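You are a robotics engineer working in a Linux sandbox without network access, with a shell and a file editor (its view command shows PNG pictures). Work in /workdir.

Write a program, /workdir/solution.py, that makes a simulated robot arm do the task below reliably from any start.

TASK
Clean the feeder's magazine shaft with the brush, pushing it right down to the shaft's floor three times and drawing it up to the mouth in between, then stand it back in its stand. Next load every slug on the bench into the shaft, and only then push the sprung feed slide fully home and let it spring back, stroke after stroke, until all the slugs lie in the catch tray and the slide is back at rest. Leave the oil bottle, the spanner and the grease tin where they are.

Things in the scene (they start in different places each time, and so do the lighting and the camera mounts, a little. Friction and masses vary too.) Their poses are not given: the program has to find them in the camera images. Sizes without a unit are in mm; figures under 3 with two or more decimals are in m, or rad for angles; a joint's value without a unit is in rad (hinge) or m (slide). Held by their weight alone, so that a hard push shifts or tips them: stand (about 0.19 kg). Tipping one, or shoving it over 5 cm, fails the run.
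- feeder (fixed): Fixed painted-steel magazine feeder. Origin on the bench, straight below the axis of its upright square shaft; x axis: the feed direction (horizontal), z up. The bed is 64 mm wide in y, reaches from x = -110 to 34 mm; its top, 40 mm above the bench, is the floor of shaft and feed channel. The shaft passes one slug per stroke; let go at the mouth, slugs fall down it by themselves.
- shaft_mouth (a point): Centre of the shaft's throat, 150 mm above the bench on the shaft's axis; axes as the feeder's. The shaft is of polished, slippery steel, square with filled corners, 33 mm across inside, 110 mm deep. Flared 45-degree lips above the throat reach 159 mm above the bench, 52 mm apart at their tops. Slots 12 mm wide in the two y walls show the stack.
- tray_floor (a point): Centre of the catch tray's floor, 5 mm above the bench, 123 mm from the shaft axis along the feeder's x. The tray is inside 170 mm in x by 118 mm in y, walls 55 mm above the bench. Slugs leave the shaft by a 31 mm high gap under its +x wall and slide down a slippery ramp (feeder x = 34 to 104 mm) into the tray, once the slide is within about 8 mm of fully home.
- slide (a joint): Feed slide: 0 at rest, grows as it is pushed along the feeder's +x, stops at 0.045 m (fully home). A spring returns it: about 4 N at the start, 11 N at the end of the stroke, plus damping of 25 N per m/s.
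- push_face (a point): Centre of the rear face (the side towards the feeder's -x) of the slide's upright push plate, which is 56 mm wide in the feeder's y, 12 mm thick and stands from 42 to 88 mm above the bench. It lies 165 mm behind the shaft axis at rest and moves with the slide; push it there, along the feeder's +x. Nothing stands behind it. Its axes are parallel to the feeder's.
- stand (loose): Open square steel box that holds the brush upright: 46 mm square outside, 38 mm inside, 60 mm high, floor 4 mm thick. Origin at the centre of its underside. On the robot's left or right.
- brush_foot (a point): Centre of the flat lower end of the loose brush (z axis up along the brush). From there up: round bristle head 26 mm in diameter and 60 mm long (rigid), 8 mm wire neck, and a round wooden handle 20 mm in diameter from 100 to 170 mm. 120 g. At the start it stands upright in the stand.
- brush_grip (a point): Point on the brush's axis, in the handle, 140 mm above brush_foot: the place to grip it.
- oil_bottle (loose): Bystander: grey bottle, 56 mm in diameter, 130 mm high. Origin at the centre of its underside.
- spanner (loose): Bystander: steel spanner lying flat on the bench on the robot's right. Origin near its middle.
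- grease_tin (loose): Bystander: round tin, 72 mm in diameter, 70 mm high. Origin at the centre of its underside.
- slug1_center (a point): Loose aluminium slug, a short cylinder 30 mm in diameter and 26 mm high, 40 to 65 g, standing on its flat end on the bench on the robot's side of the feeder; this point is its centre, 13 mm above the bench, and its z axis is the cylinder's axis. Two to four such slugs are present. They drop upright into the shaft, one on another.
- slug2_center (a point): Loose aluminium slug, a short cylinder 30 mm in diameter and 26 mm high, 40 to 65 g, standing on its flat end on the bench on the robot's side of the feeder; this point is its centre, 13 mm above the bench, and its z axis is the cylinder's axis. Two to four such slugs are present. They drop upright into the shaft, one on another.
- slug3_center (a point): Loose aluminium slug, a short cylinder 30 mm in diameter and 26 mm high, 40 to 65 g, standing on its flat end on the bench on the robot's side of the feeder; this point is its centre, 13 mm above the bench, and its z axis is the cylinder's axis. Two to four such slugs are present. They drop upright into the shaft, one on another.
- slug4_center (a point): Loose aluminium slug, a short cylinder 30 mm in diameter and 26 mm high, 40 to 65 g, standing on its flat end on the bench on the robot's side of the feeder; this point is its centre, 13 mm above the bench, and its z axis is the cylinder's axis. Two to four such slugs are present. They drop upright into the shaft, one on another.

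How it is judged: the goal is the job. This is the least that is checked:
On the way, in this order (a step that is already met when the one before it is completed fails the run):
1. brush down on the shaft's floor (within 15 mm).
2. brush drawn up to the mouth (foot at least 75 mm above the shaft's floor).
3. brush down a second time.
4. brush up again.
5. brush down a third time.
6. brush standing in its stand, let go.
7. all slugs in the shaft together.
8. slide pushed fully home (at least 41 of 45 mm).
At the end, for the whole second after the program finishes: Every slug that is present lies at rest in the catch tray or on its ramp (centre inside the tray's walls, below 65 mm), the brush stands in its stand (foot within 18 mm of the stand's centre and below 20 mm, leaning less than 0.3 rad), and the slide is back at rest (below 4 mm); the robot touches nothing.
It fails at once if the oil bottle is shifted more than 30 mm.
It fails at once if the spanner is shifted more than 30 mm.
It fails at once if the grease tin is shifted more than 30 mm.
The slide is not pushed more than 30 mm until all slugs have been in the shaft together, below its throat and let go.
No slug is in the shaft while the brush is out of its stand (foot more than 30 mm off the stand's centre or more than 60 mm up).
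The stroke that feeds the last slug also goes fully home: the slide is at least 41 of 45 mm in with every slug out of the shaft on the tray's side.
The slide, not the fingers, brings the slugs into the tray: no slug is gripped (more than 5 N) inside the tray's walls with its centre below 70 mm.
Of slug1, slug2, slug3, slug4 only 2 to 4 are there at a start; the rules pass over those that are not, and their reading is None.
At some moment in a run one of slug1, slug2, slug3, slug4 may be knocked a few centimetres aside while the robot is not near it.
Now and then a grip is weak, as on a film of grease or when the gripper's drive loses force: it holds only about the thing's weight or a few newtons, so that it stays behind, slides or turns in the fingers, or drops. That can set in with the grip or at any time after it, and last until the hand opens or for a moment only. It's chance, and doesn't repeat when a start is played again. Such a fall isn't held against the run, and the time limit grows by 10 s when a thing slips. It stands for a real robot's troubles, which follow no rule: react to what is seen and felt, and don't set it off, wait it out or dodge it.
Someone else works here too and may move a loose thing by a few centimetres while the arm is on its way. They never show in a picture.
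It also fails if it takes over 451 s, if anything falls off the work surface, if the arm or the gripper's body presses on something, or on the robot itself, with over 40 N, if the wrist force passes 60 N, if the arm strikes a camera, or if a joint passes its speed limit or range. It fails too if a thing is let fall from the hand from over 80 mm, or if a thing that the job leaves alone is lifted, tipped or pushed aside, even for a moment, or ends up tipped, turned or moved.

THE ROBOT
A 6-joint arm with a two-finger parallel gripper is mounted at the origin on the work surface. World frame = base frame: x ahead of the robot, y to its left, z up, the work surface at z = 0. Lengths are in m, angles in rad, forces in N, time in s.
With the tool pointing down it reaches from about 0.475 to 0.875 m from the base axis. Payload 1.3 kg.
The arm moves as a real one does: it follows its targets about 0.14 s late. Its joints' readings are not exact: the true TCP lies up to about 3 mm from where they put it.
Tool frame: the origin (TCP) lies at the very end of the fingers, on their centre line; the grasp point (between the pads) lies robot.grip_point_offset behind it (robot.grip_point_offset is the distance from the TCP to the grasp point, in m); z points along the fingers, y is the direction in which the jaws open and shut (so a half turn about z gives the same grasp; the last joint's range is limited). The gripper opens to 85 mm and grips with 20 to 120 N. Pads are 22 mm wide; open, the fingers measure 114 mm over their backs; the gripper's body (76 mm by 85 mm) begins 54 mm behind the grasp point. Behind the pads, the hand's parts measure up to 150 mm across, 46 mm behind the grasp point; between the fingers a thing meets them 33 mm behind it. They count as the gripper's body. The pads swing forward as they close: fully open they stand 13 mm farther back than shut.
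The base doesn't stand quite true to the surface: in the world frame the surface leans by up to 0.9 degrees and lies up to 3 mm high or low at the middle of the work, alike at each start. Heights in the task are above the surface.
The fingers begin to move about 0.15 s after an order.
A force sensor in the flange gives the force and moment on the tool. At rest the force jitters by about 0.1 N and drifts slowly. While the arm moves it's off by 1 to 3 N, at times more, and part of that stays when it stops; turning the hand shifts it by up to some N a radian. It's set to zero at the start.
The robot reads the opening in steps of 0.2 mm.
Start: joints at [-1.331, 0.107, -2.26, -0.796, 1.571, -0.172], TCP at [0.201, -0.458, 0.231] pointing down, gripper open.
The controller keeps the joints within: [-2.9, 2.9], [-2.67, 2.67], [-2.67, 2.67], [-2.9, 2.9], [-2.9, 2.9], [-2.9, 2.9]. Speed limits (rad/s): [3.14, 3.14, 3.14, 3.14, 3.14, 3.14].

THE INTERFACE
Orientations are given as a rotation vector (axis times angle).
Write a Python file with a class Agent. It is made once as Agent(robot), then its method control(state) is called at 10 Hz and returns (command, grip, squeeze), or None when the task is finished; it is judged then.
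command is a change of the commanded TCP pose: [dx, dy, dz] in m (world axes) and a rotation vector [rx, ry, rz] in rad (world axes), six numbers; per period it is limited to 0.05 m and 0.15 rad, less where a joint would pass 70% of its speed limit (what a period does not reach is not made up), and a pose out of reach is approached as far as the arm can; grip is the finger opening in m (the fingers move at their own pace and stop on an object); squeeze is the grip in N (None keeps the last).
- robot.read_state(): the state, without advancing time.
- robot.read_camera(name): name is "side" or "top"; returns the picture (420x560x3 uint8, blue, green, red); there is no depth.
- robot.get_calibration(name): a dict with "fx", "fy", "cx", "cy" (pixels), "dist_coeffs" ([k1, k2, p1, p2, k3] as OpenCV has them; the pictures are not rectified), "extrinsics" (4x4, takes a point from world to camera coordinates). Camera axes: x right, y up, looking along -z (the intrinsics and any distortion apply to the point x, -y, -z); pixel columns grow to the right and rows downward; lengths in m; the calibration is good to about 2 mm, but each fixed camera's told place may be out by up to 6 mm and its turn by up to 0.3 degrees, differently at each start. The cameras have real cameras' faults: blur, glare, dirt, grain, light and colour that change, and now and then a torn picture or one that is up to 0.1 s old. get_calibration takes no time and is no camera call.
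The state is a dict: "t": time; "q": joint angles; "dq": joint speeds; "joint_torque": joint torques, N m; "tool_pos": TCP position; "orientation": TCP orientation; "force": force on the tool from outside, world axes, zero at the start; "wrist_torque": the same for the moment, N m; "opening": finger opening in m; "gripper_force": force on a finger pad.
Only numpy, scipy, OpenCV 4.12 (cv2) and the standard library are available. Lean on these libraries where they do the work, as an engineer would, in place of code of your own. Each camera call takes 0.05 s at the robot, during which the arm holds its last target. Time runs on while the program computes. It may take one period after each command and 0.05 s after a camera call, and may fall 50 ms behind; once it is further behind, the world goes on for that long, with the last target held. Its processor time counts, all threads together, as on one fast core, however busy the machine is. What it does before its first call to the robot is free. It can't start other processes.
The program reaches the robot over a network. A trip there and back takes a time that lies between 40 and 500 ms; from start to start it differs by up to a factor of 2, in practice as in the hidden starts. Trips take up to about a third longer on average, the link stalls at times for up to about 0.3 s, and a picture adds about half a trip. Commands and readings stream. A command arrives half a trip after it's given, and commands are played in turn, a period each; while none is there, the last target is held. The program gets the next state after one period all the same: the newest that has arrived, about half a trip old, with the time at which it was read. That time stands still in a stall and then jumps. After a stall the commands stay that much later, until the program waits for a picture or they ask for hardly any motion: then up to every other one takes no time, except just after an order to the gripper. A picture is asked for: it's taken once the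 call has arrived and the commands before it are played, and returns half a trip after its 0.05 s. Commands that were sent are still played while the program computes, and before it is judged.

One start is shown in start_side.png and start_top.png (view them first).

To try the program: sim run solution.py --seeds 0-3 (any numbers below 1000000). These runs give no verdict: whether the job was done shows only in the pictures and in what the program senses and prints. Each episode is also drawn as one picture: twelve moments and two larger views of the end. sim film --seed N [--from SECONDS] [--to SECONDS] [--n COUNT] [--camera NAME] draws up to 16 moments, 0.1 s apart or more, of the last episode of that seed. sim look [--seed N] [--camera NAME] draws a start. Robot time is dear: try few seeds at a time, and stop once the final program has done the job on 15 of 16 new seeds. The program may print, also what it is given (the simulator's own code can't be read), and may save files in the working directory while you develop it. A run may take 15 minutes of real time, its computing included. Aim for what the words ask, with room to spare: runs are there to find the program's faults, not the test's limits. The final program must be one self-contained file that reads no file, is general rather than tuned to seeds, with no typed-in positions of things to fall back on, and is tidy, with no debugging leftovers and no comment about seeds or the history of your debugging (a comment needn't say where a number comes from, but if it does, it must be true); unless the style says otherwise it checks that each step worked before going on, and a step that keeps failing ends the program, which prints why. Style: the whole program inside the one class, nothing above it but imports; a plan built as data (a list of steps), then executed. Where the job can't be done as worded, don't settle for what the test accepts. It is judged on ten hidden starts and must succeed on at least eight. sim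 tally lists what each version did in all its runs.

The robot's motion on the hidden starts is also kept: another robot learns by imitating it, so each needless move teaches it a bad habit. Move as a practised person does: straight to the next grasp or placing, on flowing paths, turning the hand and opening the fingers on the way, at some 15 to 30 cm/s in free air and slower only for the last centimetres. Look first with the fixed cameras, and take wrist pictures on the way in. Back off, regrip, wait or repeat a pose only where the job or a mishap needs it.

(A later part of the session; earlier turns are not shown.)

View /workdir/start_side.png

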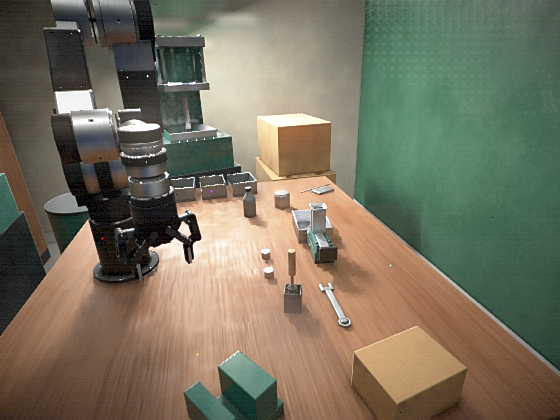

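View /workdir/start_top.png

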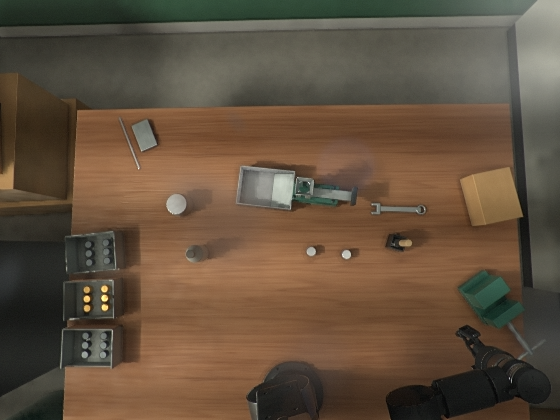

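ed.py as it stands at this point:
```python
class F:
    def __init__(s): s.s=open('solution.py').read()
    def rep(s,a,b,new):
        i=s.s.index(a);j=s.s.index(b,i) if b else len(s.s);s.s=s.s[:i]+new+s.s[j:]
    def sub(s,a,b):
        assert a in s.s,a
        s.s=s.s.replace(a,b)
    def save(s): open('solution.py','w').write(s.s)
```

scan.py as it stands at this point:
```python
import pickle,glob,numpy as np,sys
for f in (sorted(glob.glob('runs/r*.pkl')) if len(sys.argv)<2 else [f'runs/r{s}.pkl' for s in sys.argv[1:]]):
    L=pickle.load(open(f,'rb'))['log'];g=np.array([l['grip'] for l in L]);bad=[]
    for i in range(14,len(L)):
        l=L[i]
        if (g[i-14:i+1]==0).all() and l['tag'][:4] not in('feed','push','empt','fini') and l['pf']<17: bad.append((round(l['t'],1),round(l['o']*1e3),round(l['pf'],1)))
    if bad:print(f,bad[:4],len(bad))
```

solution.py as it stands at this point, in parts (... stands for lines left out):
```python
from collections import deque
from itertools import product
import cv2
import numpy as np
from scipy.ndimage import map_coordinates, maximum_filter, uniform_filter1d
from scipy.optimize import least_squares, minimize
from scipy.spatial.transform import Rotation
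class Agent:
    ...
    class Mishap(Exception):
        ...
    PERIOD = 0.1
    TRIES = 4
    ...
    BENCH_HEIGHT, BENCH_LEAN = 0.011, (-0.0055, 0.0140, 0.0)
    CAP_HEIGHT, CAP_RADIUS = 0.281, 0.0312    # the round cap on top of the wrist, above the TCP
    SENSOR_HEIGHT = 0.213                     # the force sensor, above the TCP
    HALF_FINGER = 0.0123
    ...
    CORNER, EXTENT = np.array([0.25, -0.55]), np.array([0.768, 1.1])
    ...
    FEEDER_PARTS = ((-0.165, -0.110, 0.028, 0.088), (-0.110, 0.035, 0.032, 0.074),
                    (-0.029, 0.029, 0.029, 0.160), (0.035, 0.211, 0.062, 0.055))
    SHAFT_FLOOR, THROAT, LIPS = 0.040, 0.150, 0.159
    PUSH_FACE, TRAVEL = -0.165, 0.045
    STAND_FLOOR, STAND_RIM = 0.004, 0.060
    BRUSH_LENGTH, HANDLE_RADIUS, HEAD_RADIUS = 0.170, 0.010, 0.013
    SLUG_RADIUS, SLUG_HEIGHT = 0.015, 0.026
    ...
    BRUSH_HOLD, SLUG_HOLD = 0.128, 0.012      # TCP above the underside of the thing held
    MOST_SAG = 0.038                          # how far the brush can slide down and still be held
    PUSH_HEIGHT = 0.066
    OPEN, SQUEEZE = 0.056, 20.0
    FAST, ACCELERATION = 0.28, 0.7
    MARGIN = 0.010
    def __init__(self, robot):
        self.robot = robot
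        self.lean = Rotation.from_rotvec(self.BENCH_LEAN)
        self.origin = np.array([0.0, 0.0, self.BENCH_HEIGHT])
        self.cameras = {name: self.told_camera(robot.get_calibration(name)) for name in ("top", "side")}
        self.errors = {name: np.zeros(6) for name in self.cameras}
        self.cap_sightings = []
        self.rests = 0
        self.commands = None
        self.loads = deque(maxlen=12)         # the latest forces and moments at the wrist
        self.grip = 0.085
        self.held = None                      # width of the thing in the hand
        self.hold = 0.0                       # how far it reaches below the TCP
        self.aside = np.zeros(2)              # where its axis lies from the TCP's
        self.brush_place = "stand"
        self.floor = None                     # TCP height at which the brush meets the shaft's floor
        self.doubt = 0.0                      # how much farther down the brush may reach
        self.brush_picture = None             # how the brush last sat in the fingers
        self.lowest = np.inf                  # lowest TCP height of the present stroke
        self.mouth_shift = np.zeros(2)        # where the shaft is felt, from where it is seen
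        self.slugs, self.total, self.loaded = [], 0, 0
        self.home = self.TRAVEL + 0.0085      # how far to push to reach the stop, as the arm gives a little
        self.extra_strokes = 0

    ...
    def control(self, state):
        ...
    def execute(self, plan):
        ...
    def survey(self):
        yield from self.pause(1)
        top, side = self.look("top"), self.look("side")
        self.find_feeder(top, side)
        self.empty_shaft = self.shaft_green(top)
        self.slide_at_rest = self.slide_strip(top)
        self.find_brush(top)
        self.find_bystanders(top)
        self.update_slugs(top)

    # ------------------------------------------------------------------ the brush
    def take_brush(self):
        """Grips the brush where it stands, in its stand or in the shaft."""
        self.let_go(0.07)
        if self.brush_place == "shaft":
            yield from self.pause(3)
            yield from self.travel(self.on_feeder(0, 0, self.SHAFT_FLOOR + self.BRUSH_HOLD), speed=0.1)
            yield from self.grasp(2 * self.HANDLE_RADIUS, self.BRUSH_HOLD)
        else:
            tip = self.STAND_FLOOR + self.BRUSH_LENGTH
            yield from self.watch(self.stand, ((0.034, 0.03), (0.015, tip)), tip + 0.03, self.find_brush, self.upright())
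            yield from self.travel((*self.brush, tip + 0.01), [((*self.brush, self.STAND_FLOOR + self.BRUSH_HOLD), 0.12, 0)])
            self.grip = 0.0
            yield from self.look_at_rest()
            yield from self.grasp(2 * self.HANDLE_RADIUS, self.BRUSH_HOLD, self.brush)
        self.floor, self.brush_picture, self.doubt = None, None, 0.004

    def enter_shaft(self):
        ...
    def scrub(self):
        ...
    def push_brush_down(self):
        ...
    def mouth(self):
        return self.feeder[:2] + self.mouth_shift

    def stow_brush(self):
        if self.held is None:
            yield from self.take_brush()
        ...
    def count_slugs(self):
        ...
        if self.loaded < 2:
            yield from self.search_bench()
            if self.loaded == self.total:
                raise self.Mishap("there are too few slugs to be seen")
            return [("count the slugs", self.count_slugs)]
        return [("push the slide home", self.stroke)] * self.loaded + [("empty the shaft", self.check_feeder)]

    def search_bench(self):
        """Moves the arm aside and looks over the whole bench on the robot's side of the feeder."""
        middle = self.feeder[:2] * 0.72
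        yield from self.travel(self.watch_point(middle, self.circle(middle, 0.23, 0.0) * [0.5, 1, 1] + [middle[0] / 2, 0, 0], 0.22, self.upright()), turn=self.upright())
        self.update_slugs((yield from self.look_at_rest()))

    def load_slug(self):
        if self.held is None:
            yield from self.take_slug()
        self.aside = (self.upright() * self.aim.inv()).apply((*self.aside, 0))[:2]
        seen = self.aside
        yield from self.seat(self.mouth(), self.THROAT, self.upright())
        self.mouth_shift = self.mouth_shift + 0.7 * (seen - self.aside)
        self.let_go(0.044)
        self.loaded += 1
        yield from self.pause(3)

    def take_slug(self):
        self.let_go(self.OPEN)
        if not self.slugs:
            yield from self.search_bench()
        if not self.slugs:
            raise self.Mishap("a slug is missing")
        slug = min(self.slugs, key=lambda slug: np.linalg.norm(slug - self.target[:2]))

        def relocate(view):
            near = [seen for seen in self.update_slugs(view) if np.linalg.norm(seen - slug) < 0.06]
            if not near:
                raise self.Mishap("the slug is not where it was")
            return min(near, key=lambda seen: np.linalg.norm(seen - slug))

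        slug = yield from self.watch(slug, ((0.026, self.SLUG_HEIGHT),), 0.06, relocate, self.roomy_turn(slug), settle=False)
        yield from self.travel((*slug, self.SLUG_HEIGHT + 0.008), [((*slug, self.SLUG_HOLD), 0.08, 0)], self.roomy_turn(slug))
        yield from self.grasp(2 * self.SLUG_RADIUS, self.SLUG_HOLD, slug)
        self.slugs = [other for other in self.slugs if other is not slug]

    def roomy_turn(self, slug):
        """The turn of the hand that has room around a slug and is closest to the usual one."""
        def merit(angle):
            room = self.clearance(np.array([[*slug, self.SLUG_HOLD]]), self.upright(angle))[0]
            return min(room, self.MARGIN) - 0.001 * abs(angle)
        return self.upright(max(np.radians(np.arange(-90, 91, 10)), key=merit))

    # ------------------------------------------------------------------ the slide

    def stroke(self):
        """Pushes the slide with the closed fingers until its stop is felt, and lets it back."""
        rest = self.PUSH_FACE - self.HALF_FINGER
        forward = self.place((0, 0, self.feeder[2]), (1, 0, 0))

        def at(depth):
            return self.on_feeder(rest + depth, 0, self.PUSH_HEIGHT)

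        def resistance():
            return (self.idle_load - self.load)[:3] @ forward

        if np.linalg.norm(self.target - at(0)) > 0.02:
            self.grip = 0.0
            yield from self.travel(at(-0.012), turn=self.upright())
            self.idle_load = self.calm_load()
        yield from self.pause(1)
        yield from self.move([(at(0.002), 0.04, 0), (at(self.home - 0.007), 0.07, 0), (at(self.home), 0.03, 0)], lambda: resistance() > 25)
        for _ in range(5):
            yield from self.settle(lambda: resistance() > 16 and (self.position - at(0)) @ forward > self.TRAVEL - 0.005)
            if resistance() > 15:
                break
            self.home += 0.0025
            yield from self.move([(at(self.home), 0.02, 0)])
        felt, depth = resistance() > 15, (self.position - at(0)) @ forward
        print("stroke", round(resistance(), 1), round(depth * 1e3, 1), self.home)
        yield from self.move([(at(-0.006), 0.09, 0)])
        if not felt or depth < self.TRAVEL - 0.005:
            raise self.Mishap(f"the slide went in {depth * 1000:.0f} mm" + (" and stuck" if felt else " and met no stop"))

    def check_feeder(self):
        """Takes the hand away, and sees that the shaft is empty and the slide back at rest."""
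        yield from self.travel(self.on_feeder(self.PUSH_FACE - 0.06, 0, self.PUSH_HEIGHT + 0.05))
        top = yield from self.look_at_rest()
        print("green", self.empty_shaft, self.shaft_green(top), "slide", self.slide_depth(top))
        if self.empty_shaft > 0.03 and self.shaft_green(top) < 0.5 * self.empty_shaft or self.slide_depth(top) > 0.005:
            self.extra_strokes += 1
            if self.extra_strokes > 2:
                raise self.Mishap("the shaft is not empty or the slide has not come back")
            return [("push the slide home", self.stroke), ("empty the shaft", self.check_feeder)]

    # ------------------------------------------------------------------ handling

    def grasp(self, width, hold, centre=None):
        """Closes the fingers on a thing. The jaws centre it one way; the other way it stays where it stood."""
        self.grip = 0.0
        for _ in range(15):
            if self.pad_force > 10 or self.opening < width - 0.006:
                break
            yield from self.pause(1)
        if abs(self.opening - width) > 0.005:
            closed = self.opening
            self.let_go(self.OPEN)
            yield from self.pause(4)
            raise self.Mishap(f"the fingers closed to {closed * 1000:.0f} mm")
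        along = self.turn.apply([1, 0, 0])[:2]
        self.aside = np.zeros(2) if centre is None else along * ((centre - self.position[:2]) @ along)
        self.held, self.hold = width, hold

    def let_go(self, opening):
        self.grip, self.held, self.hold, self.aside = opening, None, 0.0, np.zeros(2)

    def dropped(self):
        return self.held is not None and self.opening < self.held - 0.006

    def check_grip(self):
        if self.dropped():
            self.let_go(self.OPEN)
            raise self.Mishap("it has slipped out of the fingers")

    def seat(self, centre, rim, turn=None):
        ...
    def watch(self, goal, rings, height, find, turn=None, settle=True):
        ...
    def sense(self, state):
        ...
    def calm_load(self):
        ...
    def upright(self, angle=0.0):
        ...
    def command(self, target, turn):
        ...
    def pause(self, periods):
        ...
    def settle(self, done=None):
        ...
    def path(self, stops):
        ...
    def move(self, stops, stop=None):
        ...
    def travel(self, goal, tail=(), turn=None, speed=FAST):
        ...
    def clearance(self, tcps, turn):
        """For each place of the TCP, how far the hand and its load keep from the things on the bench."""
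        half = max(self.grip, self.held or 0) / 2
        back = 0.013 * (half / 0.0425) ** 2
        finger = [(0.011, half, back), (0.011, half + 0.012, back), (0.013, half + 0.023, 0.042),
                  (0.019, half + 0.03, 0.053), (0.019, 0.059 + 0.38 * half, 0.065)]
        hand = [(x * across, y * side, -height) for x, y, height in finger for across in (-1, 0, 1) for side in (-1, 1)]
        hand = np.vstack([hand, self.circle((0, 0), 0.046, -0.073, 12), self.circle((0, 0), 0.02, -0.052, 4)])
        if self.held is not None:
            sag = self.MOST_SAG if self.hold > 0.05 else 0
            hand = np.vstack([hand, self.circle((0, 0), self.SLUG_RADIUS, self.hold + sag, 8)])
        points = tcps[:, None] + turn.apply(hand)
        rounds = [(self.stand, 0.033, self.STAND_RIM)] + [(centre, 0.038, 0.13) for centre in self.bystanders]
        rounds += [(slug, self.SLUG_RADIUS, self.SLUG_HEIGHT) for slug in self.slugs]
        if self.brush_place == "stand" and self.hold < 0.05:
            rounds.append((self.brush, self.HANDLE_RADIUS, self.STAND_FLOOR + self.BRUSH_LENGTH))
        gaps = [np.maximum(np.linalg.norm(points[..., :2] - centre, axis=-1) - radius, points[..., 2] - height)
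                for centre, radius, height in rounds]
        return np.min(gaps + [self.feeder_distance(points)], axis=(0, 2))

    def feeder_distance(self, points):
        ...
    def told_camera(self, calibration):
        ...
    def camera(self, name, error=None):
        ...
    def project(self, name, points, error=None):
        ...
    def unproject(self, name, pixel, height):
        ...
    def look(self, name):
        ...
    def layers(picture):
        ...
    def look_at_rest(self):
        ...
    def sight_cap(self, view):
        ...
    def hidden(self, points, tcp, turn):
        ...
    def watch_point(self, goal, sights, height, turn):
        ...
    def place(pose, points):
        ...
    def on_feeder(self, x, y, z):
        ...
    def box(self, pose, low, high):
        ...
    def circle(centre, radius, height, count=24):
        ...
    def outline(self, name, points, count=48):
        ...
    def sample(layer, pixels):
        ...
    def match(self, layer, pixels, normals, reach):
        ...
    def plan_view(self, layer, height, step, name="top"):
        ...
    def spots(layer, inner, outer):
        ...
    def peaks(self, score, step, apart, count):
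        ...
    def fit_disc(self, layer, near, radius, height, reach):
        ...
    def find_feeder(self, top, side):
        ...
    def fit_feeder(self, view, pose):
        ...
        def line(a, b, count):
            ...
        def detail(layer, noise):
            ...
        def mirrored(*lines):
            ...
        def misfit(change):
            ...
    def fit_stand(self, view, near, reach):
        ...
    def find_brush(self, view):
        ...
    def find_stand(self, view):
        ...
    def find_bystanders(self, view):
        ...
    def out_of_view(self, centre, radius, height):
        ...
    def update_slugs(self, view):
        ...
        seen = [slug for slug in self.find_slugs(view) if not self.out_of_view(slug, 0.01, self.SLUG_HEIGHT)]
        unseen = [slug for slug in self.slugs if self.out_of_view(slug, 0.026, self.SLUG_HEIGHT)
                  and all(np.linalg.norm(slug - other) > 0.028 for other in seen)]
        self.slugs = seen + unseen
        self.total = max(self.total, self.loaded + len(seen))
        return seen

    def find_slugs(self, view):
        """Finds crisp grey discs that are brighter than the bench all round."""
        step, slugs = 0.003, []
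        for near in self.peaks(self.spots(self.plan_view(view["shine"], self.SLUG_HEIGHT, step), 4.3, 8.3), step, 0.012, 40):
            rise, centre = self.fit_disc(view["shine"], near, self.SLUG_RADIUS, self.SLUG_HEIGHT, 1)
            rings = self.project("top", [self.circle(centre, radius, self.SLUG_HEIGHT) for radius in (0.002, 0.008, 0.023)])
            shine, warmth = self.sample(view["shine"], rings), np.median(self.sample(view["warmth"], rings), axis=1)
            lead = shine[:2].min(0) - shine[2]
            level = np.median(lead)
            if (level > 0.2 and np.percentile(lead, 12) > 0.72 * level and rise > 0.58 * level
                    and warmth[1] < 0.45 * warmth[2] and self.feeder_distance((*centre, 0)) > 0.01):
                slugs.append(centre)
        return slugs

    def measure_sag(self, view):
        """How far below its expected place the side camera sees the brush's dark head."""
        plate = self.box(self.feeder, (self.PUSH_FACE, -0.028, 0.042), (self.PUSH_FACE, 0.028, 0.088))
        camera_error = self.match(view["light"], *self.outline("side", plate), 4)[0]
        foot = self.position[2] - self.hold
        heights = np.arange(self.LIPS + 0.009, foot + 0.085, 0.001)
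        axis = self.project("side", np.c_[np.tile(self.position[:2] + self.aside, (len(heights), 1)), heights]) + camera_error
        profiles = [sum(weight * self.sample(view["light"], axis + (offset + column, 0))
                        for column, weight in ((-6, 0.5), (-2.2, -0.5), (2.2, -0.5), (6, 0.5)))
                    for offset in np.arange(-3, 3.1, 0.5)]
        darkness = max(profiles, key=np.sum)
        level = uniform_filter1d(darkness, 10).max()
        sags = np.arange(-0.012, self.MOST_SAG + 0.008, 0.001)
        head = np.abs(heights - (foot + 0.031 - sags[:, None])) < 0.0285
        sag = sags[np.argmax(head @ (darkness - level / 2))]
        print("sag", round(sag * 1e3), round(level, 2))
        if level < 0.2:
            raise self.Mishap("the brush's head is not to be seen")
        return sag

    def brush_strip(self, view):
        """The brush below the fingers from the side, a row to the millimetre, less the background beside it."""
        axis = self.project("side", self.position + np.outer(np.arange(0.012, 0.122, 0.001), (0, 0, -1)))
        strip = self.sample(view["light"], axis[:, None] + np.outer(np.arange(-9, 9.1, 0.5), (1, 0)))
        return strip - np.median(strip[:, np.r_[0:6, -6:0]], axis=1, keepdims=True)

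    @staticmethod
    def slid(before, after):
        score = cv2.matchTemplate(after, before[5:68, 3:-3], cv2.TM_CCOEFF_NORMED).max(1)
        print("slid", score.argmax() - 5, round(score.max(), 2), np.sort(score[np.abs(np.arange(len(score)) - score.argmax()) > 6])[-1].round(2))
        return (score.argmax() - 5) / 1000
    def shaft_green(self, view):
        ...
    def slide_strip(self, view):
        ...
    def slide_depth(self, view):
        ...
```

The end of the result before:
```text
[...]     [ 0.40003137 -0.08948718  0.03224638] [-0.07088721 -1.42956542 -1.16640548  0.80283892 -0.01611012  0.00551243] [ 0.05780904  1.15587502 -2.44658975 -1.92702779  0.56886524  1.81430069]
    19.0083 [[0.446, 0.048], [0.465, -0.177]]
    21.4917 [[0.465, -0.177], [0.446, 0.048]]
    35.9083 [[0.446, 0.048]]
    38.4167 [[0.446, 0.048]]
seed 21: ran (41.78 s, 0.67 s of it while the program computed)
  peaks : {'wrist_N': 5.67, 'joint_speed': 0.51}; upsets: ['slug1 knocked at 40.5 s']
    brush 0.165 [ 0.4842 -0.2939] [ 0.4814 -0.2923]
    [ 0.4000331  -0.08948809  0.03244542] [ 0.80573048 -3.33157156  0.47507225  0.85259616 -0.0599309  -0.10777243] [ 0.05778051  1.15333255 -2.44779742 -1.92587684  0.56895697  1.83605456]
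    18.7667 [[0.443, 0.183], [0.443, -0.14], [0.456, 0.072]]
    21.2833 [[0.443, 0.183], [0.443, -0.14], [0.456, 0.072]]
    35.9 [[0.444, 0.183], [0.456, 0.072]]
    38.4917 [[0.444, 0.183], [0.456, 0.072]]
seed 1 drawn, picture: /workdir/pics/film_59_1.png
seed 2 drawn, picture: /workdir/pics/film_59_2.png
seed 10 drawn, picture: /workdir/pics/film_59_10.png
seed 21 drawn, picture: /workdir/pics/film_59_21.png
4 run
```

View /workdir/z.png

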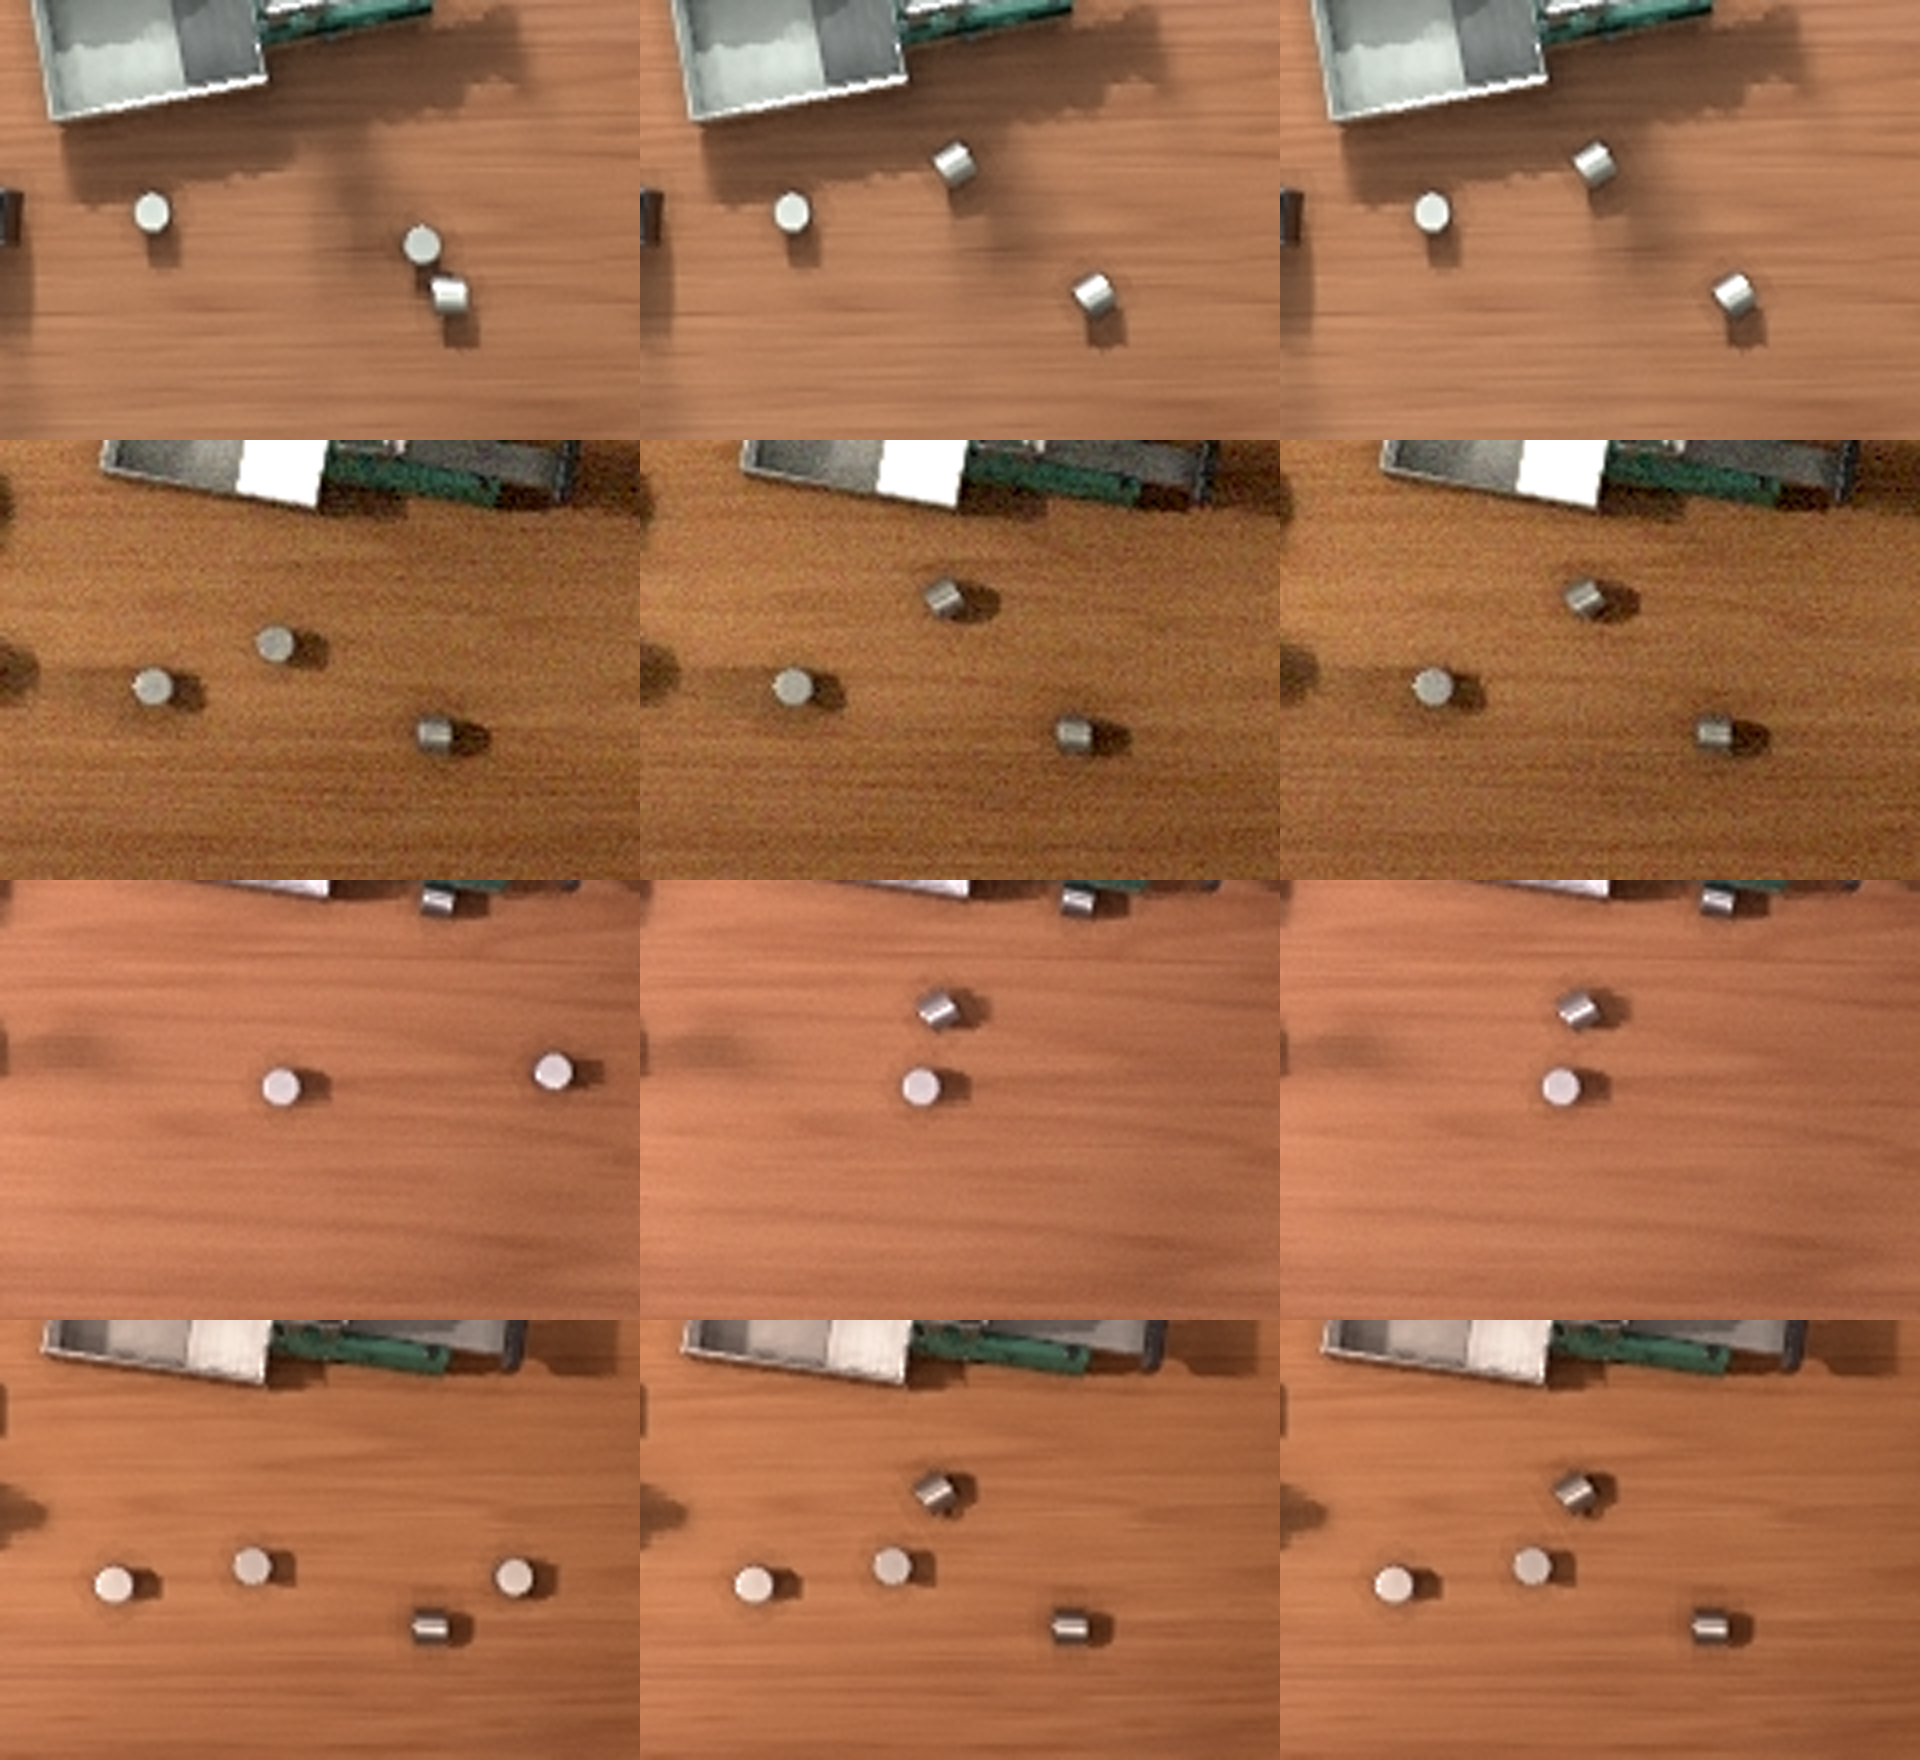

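```bash
cd /workdir; python3 - <<'E'
from ed import F
f=F()
f.sub("        self.slugs, self.total, self.loaded = [], 0, 0\n","        self.slugs, self.total, self.loaded = [], 0, 0\n        self.clutter = []                     # grey spots that were there at the start and are not slugs\n        self.lost_at = None                   # where a thing last slipped out of the fingers\n")
f.sub('''        self.find_bystanders(top)
        self.update_slugs(top)
''','''        self.find_bystanders(top)
        self.update_slugs(top)
        self.clutter = self.grey_spots(top)
''')
f.sub('''        self.let_go(0.07)
        if self.brush_place == "shaft":
''','''        self.let_go(0.07)
        if self.lost_at is not None:
            self.brush_place, self.lost_at = "shaft" if self.over_mouth(self.lost_at) else "stand", None
        if self.brush_place == "shaft":
''')
f.sub('''        return self.feeder[:2] + self.mouth_shift
''','''        return self.feeder[:2] + self.mouth_shift

    def over_mouth(self, point):
        return np.linalg.norm(point[:2] - self.mouth()) < 0.025
''')
f.rep("    def search_bench","    def roomy_turn",'''    def load_slug(self):
        if self.lost_at is not None and (yield from self.account_for_slug()):
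            return
        if self.held is None:
            yield from self.take_slug()
        self.aside = seen = (self.upright() * self.aim.inv()).apply((*self.aside, 0))[:2]
        yield from self.seat(self.mouth(), self.THROAT, self.upright())
        self.mouth_shift = self.mouth_shift + 0.7 * (seen - self.aside)
        self.let_go(self.OPEN)
        self.loaded += 1
        yield from self.pause(3)

    def take_slug(self):
        self.let_go(self.OPEN)
        if not self.slugs:
            yield from self.search_bench()
        if not self.slugs:
            raise self.Mishap("a slug is missing")
        slug = min(self.slugs, key=lambda slug: np.linalg.norm(slug - self.target[:2]))

        def relocate(view):
            near = [seen for seen in self.update_slugs(view) if np.linalg.norm(seen - slug) < 0.1]
            if not near:
                raise self.Mishap("the slug is not where it was")
            return min(near, key=lambda seen: np.linalg.norm(seen - slug))

        slug = yield from self.watch(slug, ((0.03, self.SLUG_HEIGHT),), 0.06, relocate, self.roomy_turn(slug), settle=False)
        yield from self.travel((*slug, self.SLUG_HEIGHT + 0.008), [((*slug, self.SLUG_HOLD), 0.08, 0)], self.roomy_turn(slug))
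        yield from self.grasp(2 * self.SLUG_RADIUS, self.SLUG_HOLD, slug)
        self.slugs = [other for other in self.slugs if other is not slug]

    def account_for_slug(self):
        """Finds out where a slug that slipped has gone. Returns True if it has gone down the shaft."""
        place, self.lost_at = self.lost_at, None
        if place[2] < 0.05:
            self.slugs.append(place[:2])
            return False
        if self.over_mouth(place):
            yield from self.tamp()
        yield from self.search_bench()
        in_shaft = self.over_mouth(place) and self.loaded + len(self.slugs) < self.total
        self.loaded += in_shaft
        return in_shaft

    def tamp(self):
        """Nudges a slug that may have caught on the lips down the shaft, with the closed fingers."""
        self.grip = 0.0
        yield from self.travel((*self.mouth(), self.LIPS + 0.026))
        calm = self.calm_load()
        yield from self.move([((*self.mouth(), self.THROAT + 0.003), 0.006, 0)], lambda: self.load[2] - calm[2] > 10)
        yield from self.move([((*self.mouth(), self.LIPS + 0.03), 0.1, 0)])

    def search_bench(self):
        """Moves the arm aside, looks over the bench in front of the feeder, and rights a slug that lies on its side."""
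        self.grip = self.OPEN
        middle = self.feeder[:2] * 0.75
        sights = self.circle((0, 0), 1, 0) * (0.1, 0.24, 0) + (*middle, 0)
        yield from self.travel(self.watch_point(middle, sights, 0.22, self.upright()), turn=self.upright())
        top = yield from self.look_at_rest()
        self.update_slugs(top)
        fallen = [spot for spot in self.grey_spots(top) if not self.is_clutter(spot)]
        print("fallen", fallen, self.slugs)
        if fallen:
            yield from self.right_slug(fallen[0], self.stripe_direction(top, fallen[0]))

    def right_slug(self, centre, direction):
        """Takes a slug that lies on its side across its round, tilts it, and lets it topple onto its end.

        Where there is no room for that, it is taken by its ends and moved to where there is.
        """
        height = 0.006
        holds = []
        for across, shift in product((True, False), (0, 0.006, -0.006)):
            yaw = direction + (0 if across else np.pi / 2)
            place = np.array([*centre + shift * np.array([np.cos(yaw), np.sin(yaw)]), height])
            turn = self.upright((yaw - self.feeder[2] + np.pi / 2) % np.pi - np.pi / 2)
            holds.append((min(self.clearance(place[None], turn)[0], 0.002), across, -abs(shift), len(holds), place, turn))
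        room, across, _, _, place, turn = max(holds)
        if room < 0:
            raise self.Mishap("a slug lies on its side where the fingers cannot reach it")
        yield from self.travel(place + (0, 0, 0.035), [(place, 0.06, 0)], turn)
        yield from self.grasp(2 * self.SLUG_RADIUS if across else self.SLUG_HEIGHT, height)
        spots = np.array([(*self.feeder[:2] * share + (0, y), height) for share in (0.66, 0.72) for y in (-0.11, -0.06, 0.06, 0.11)])
        spot = spots[np.argmax(self.clearance(spots, self.upright()))]
        yield from self.travel(spot + (0, 0, 0.06), turn=self.upright())
        if across:
            self.aim = Rotation.from_rotvec(self.upright().apply((0, 1, 0)) * np.sign(spot[1] * self.upright().apply((0, 1, 0))[0])) * self.aim
            yield from self.move([(spot + (0, 0, 0.05), 0.1, 0)])
        yield from self.move([(spot + (0, 0, 0.013 if across else 0.002), 0.06, 0)])
        self.let_go(self.OPEN)
        yield from self.pause(5)
        yield from self.move([(spot + (0, 0, 0.06), 0.12, 0)])
        self.aim = self.upright()
        yield from self.move([(spot + (0, 0, 0.09), 0.1, 0)])
        if not across:
            raise self.Mishap("a slug still lies on its side")
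        self.slugs.append(spot[:2])

''')
f.sub('''        if self.dropped():
            self.let_go(self.OPEN)
''','''        if self.dropped():
            self.lost_at = self.position
            self.let_go(self.OPEN)
''')
f.sub('''        if self.brush_place == "stand" and self.hold < 0.05:
            rounds.append((self.brush, self.HANDLE_RADIUS, self.STAND_FLOOR + self.BRUSH_LENGTH))
''','''        if not brush_in_hand:
            axis, floor = (self.brush, self.STAND_FLOOR) if self.brush_place == "stand" else (self.mouth(), self.SHAFT_FLOOR)
            rounds.append((axis, self.HEAD_RADIUS, floor + self.BRUSH_LENGTH))
''')
f.sub('''        if self.held is not None:
            sag = self.MOST_SAG if self.hold > 0.05 else 0
            hand = np.vstack([hand, self.circle((0, 0), self.SLUG_RADIUS, self.hold + sag, 8)])
''','''        brush_in_hand = self.hold > self.BRUSH_HOLD / 2
        if self.held is not None:
            hand = np.vstack([hand, self.circle((0, 0), self.SLUG_RADIUS, self.hold + self.MOST_SAG * brush_in_hand, 8)])
''')
f.rep("    def find_slugs","    def measure_sag",'''    def find_slugs(self, view):
        """Finds crisp, even, grey discs that are brighter than the bench around them."""
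        step, slugs = 0.003, []
        for near in self.peaks(self.spots(self.plan_view(view["shine"], self.SLUG_HEIGHT, step), 4.3, 8.3), step, 0.012, 40):
            rise, centre = self.fit_disc(view["shine"], near, self.SLUG_RADIUS, self.SLUG_HEIGHT, 1)
            rings = self.project("top", [self.circle(centre, radius, self.SLUG_HEIGHT) for radius in (0.002, 0.008, 0.022)])
            shine, warmth = self.sample(view["shine"], rings), np.median(self.sample(view["warmth"], rings), axis=1)
            level = np.median(shine[:2]) - np.median(shine[2])
            free = np.mean(shine[:2].min(0) - shine[2] > 0.7 * level)
            even = np.percentile(shine[:2], 90) - np.percentile(shine[:2], 10) < 0.3 * level
            crowded = self.clutter and not self.is_clutter(centre) and even and free > 0.6
            self.dbg.append((centre, level, free, (np.percentile(shine[:2], 90) - np.percentile(shine[:2], 10)) / level, rise / level, warmth[1] / warmth[2]))
            if (level > 0.2 and (free > 0.87 or crowded) and rise > 0.5 * level and warmth[1] < 0.45 * warmth[2]
                    and self.feeder_distance((*centre, 0)) > 0.01 and all(np.linalg.norm(centre - other) > 0.02 for other in slugs)):
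                slugs.append(centre)
        return slugs

    dbg = []

    def grey_spots(self, view):
        """Grey spots of a slug's size on the bench, other than the things already known."""
        step = 0.003
        warmth = self.plan_view(view["warmth"], self.SLUG_RADIUS, step)
        grey = -self.spots(warmth, 4.3, 9) / np.median(warmth)
        known = [(centre, 0.07) for centre in [self.stand, *self.bystanders]] + [(slug, 0.02) for slug in self.slugs]
        return [spot for spot in self.peaks(grey, step, 0.012, np.sum((grey > 0.3) & (grey == maximum_filter(grey, 9))))
                if abs(spot[1]) < 0.48 and 0.33 < spot[0] < 0.8 and self.feeder_distance((*spot, 0)) > 0.01
                and all(np.linalg.norm(spot - centre) > radius for centre, radius in known) and not self.out_of_view(spot, 0.02, 0.02)]

    def is_clutter(self, point):
        return any(np.linalg.norm(point - spot) < 0.025 for spot in self.clutter)

    def stripe_direction(self, view, centre):
        """The direction of a lying slug's axis, along which its highlight runs."""
        x, y = np.mgrid[-0.008:0.0081:0.001, -0.008:0.0081:0.001]
        patch = self.sample(view["blue"], self.project("top", np.dstack([centre[0] + x, centre[1] + y, np.full_like(x, 0.028)])))
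        dx, dy = (slope[np.hypot(x, y) < 0.008] for slope in np.gradient(patch))
        return np.arctan2(2 * dx @ dy, dx @ dx - dy @ dy) / 2 + np.pi / 2

''')
f.save()
E
cat > t3.py <<'E'
from solution import *
import pickle,glob,io,contextlib
class R:
    def __init__(s,c):s.c=c
    def get_calibration(s,n):return s.c[n]
np.set_printoptions(precision=3,suppress=True,linewidth=200)
G=[]
for f in sorted(glob.glob('runs/r*.pkl')):
    d=pickle.load(open(f,'rb'));a=Agent(R(d['cal']));P=d['pics'];a.sense(P[0]['st'])
    t=a.layers(np.min([p['im'] for p in P[:[p['name'] for p in P].index('side')]],0))
    a.feeder=[p['feeder'] for p in P if p['feeder'] is not None][0]
    with contextlib.redirect_stdout(io.StringIO()):a.find_brush(t)
    a.find_bystanders(t);a.update_slugs(t);a.clutter=a.grey_spots(t);n=a.total;print(f,n,'clutter',len(a.clutter),end=' seen ')
    ex=[]
    for p in P[2:]:
        if p['name']!='top' or p['feeder'] is None:continue
        a.errors=p['errors'];a.feeder=p['feeder'];a.sense(p['st']);v=a.layers(p['im']);Agent.dbg.clear();s=a.update_slugs(v);print(len(s),end='')
        for x in Agent.dbg:
            if any(x[0] is q for q in s):
                G.append(x[1:])
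                if x[2]<.87: ex.append('  crowd %.0f %s %s'%(a.time,x[0],np.array(x[1:])))
        for q in a.grey_spots(v):
            if not a.is_clutter(q): ex.append('  fallen %.0f %s %.0f'%(a.time,q,np.degrees(a.stripe_direction(v,q))))
    print();print('\n'.join(ex[:7]))
print(np.percentile(G,[0,1,5,50,95,99,100],axis=0))
E
python3 t3.py | grep -v '^$'
```

```text
runs/r0.pkl 4 clutter 5 seen 4414432211
  fallen 32 [0.445 0.08 ] 89
  crowd 75 [ 0.483 -0.298] [0.223 0.667 0.257 0.667 0.268]
runs/r1.pkl 3 clutter 4 seen 2332311
  crowd 5 [ 0.468 -0.328] [0.399 0.625 0.196 0.52  0.009]
  crowd 7 [ 0.477 -0.332] [0.397 0.625 0.219 0.513 0.007]
  crowd 19 [ 0.477 -0.332] [ 0.411  0.625  0.212  0.501 -0.004]
  fallen 19 [ 0.406 -0.073] 86
  fallen 21 [ 0.403 -0.073] 86
  crowd 25 [ 0.477 -0.334] [0.367 0.625 0.206 0.514 0.022]
  fallen 36 [ 0.403 -0.079] 119
runs/r10.pkl 3 clutter 4 seen 1222211
  fallen 19 [ 0.604 -0.076] 78
  fallen 21 [ 0.607 -0.079] 78
  fallen 25 [ 0.607 -0.079] 78
  fallen 36 [0.511 0.035] 117
  fallen 36 [ 0.607 -0.079] 78
  fallen 38 [0.511 0.035] 117
  fallen 38 [ 0.607 -0.079] 78
runs/r100.pkl 2 clutter 4 seen 22122210
runs/r101.pkl 2 clutter 4 seen 22122210
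  fallen 38 [ 0.706 -0.028] 106
  fallen 51 [ 0.706 -0.028] 114
runs/r102.pkl 4 clutter 4 seen 44044423210
  fallen 42 [0.487 0.071] 92
  fallen 50 [0.679 0.002] 90
  fallen 57 [ 0.679 -0.001] 94
runs/r103.pkl 3 clutter 4 seen 331333210
runs/r11.pkl 2 clutter 3 seen 122211000011212121211122111111212111010100000
  crowd 5 [ 0.447 -0.153] [1.237 0.75  0.006 0.787 0.002]
  crowd 6 [0.449 0.044] [0.814 0.708 0.002 0.666 0.001]
  crowd 6 [0.45  0.044] [1.261 0.625 0.008 0.67  0.002]
  crowd 9 [ 0.452 -0.151] [1.634 0.833 0.013 0.734 0.003]
  fallen 12 [ 0.58  -0.328] 98
  fallen 13 [ 0.58  -0.325] 101
  fallen 14 [ 0.58  -0.331] 97
runs/r12.pkl 4 clutter 4 seen 44034342210
  fallen 7 [ 0.601 -0.37 ] 80
  fallen 29 [0.442 0.182] 50
runs/r14.pkl 4 clutter 4 seen 1133020100000000
  fallen 6 [ 0.586 -0.316] 97
  fallen 8 [ 0.586 -0.316] 98
  fallen 20 [ 0.586 -0.316] 97
  fallen 24 [ 0.586 -0.316] 99
  fallen 33 [ 0.586 -0.316] 99
  fallen 44 [ 0.586 -0.319] 97
runs/r15.pkl 4 clutter 4 seen 0133121110011111
  crowd 7 [0.606 0.39 ] [0.756 0.625 0.242 0.918 0.168]
  crowd 18 [0.606 0.39 ] [0.749 0.625 0.24  0.918 0.126]
  crowd 25 [0.606 0.391] [0.729 0.625 0.159 0.908 0.051]
  crowd 32 [0.608 0.386] [0.605 0.625 0.092 0.984 0.025]
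  crowd 43 [0.606 0.391] [0.639 0.75  0.087 1.013 0.02 ]
  crowd 49 [0.606 0.39 ] [0.739 0.625 0.235 0.938 0.101]
  crowd 54 [0.606 0.391] [0.67  0.792 0.128 0.994 0.028]
runs/r16.pkl 3 clutter 4 seen 33043320210
  crowd 23 [0.622 0.381] [0.542 0.625 0.272 1.032 0.398]
runs/r19.pkl 4 clutter 4 seen 44044430320
runs/r2.pkl 3 clutter 5 seen 2322211
  fallen 18 [ 0.4   -0.076] 84
  fallen 18 [ 0.682 -0.043] 123
  fallen 20 [ 0.4   -0.076] 86
  fallen 24 [ 0.4   -0.076] 84
  fallen 34 [ 0.4   -0.076] 84
  fallen 34 [0.514 0.035] 118
  fallen 36 [ 0.403 -0.076] 83
runs/r21.pkl 4 clutter 4 seen 3333322
  fallen 19 [ 0.4   -0.073] 85
  fallen 21 [ 0.403 -0.073] 85
  fallen 25 [ 0.403 -0.073] 86
  fallen 36 [ 0.403 -0.07 ] 85
  fallen 36 [0.514 0.035] 118
  fallen 38 [ 0.403 -0.07 ] 85
  fallen 38 [0.517 0.038] 119
runs/r3.pkl 4 clutter 4 seen 1133020100000000
  crowd 15 [0.455 0.056] [0.304 0.792 0.162 0.847 0.065]
runs/r5.pkl 2 clutter 5 seen 220221000000
runs/r7.pkl 4 clutter 5 seen 440443120100000000
  crowd 46 [0.562 0.371] [0.584 0.625 0.046 0.796 0.004]
runs/r8.pkl 4 clutter 4 seen 4404443210
[[ 0.223  0.625  0.001  0.501 -0.166]
 [ 0.389  0.625  0.003  0.586 -0.153]
 [ 0.525  0.735  0.009  0.688  0.001]
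 [ 0.962  1.     0.093  0.772  0.127]
 [ 1.69   1.     0.216  0.834  0.255]
 [ 2.037  1.     0.261  0.978  0.286]
 [ 2.512  1.     0.481  1.032  0.398]]
/workdir/solution.py:891: RuntimeWarning: invalid value encountered in scalar divide
  self.dbg.append((centre, level, free, (np.percentile(shine[:2], 90) - np.percentile(shine[:2], 10)) / level, rise / level, warmth[1] / warmth[2]))
/workdir/solution.py:891: RuntimeWarning: divide by zero encountered in scalar divide
  self.dbg.append((centre, level, free, (np.percentile(shine[:2], 90) - np.percentile(shine[:2], 10)) / level, rise / level, warmth[1] / warmth[2]))
```

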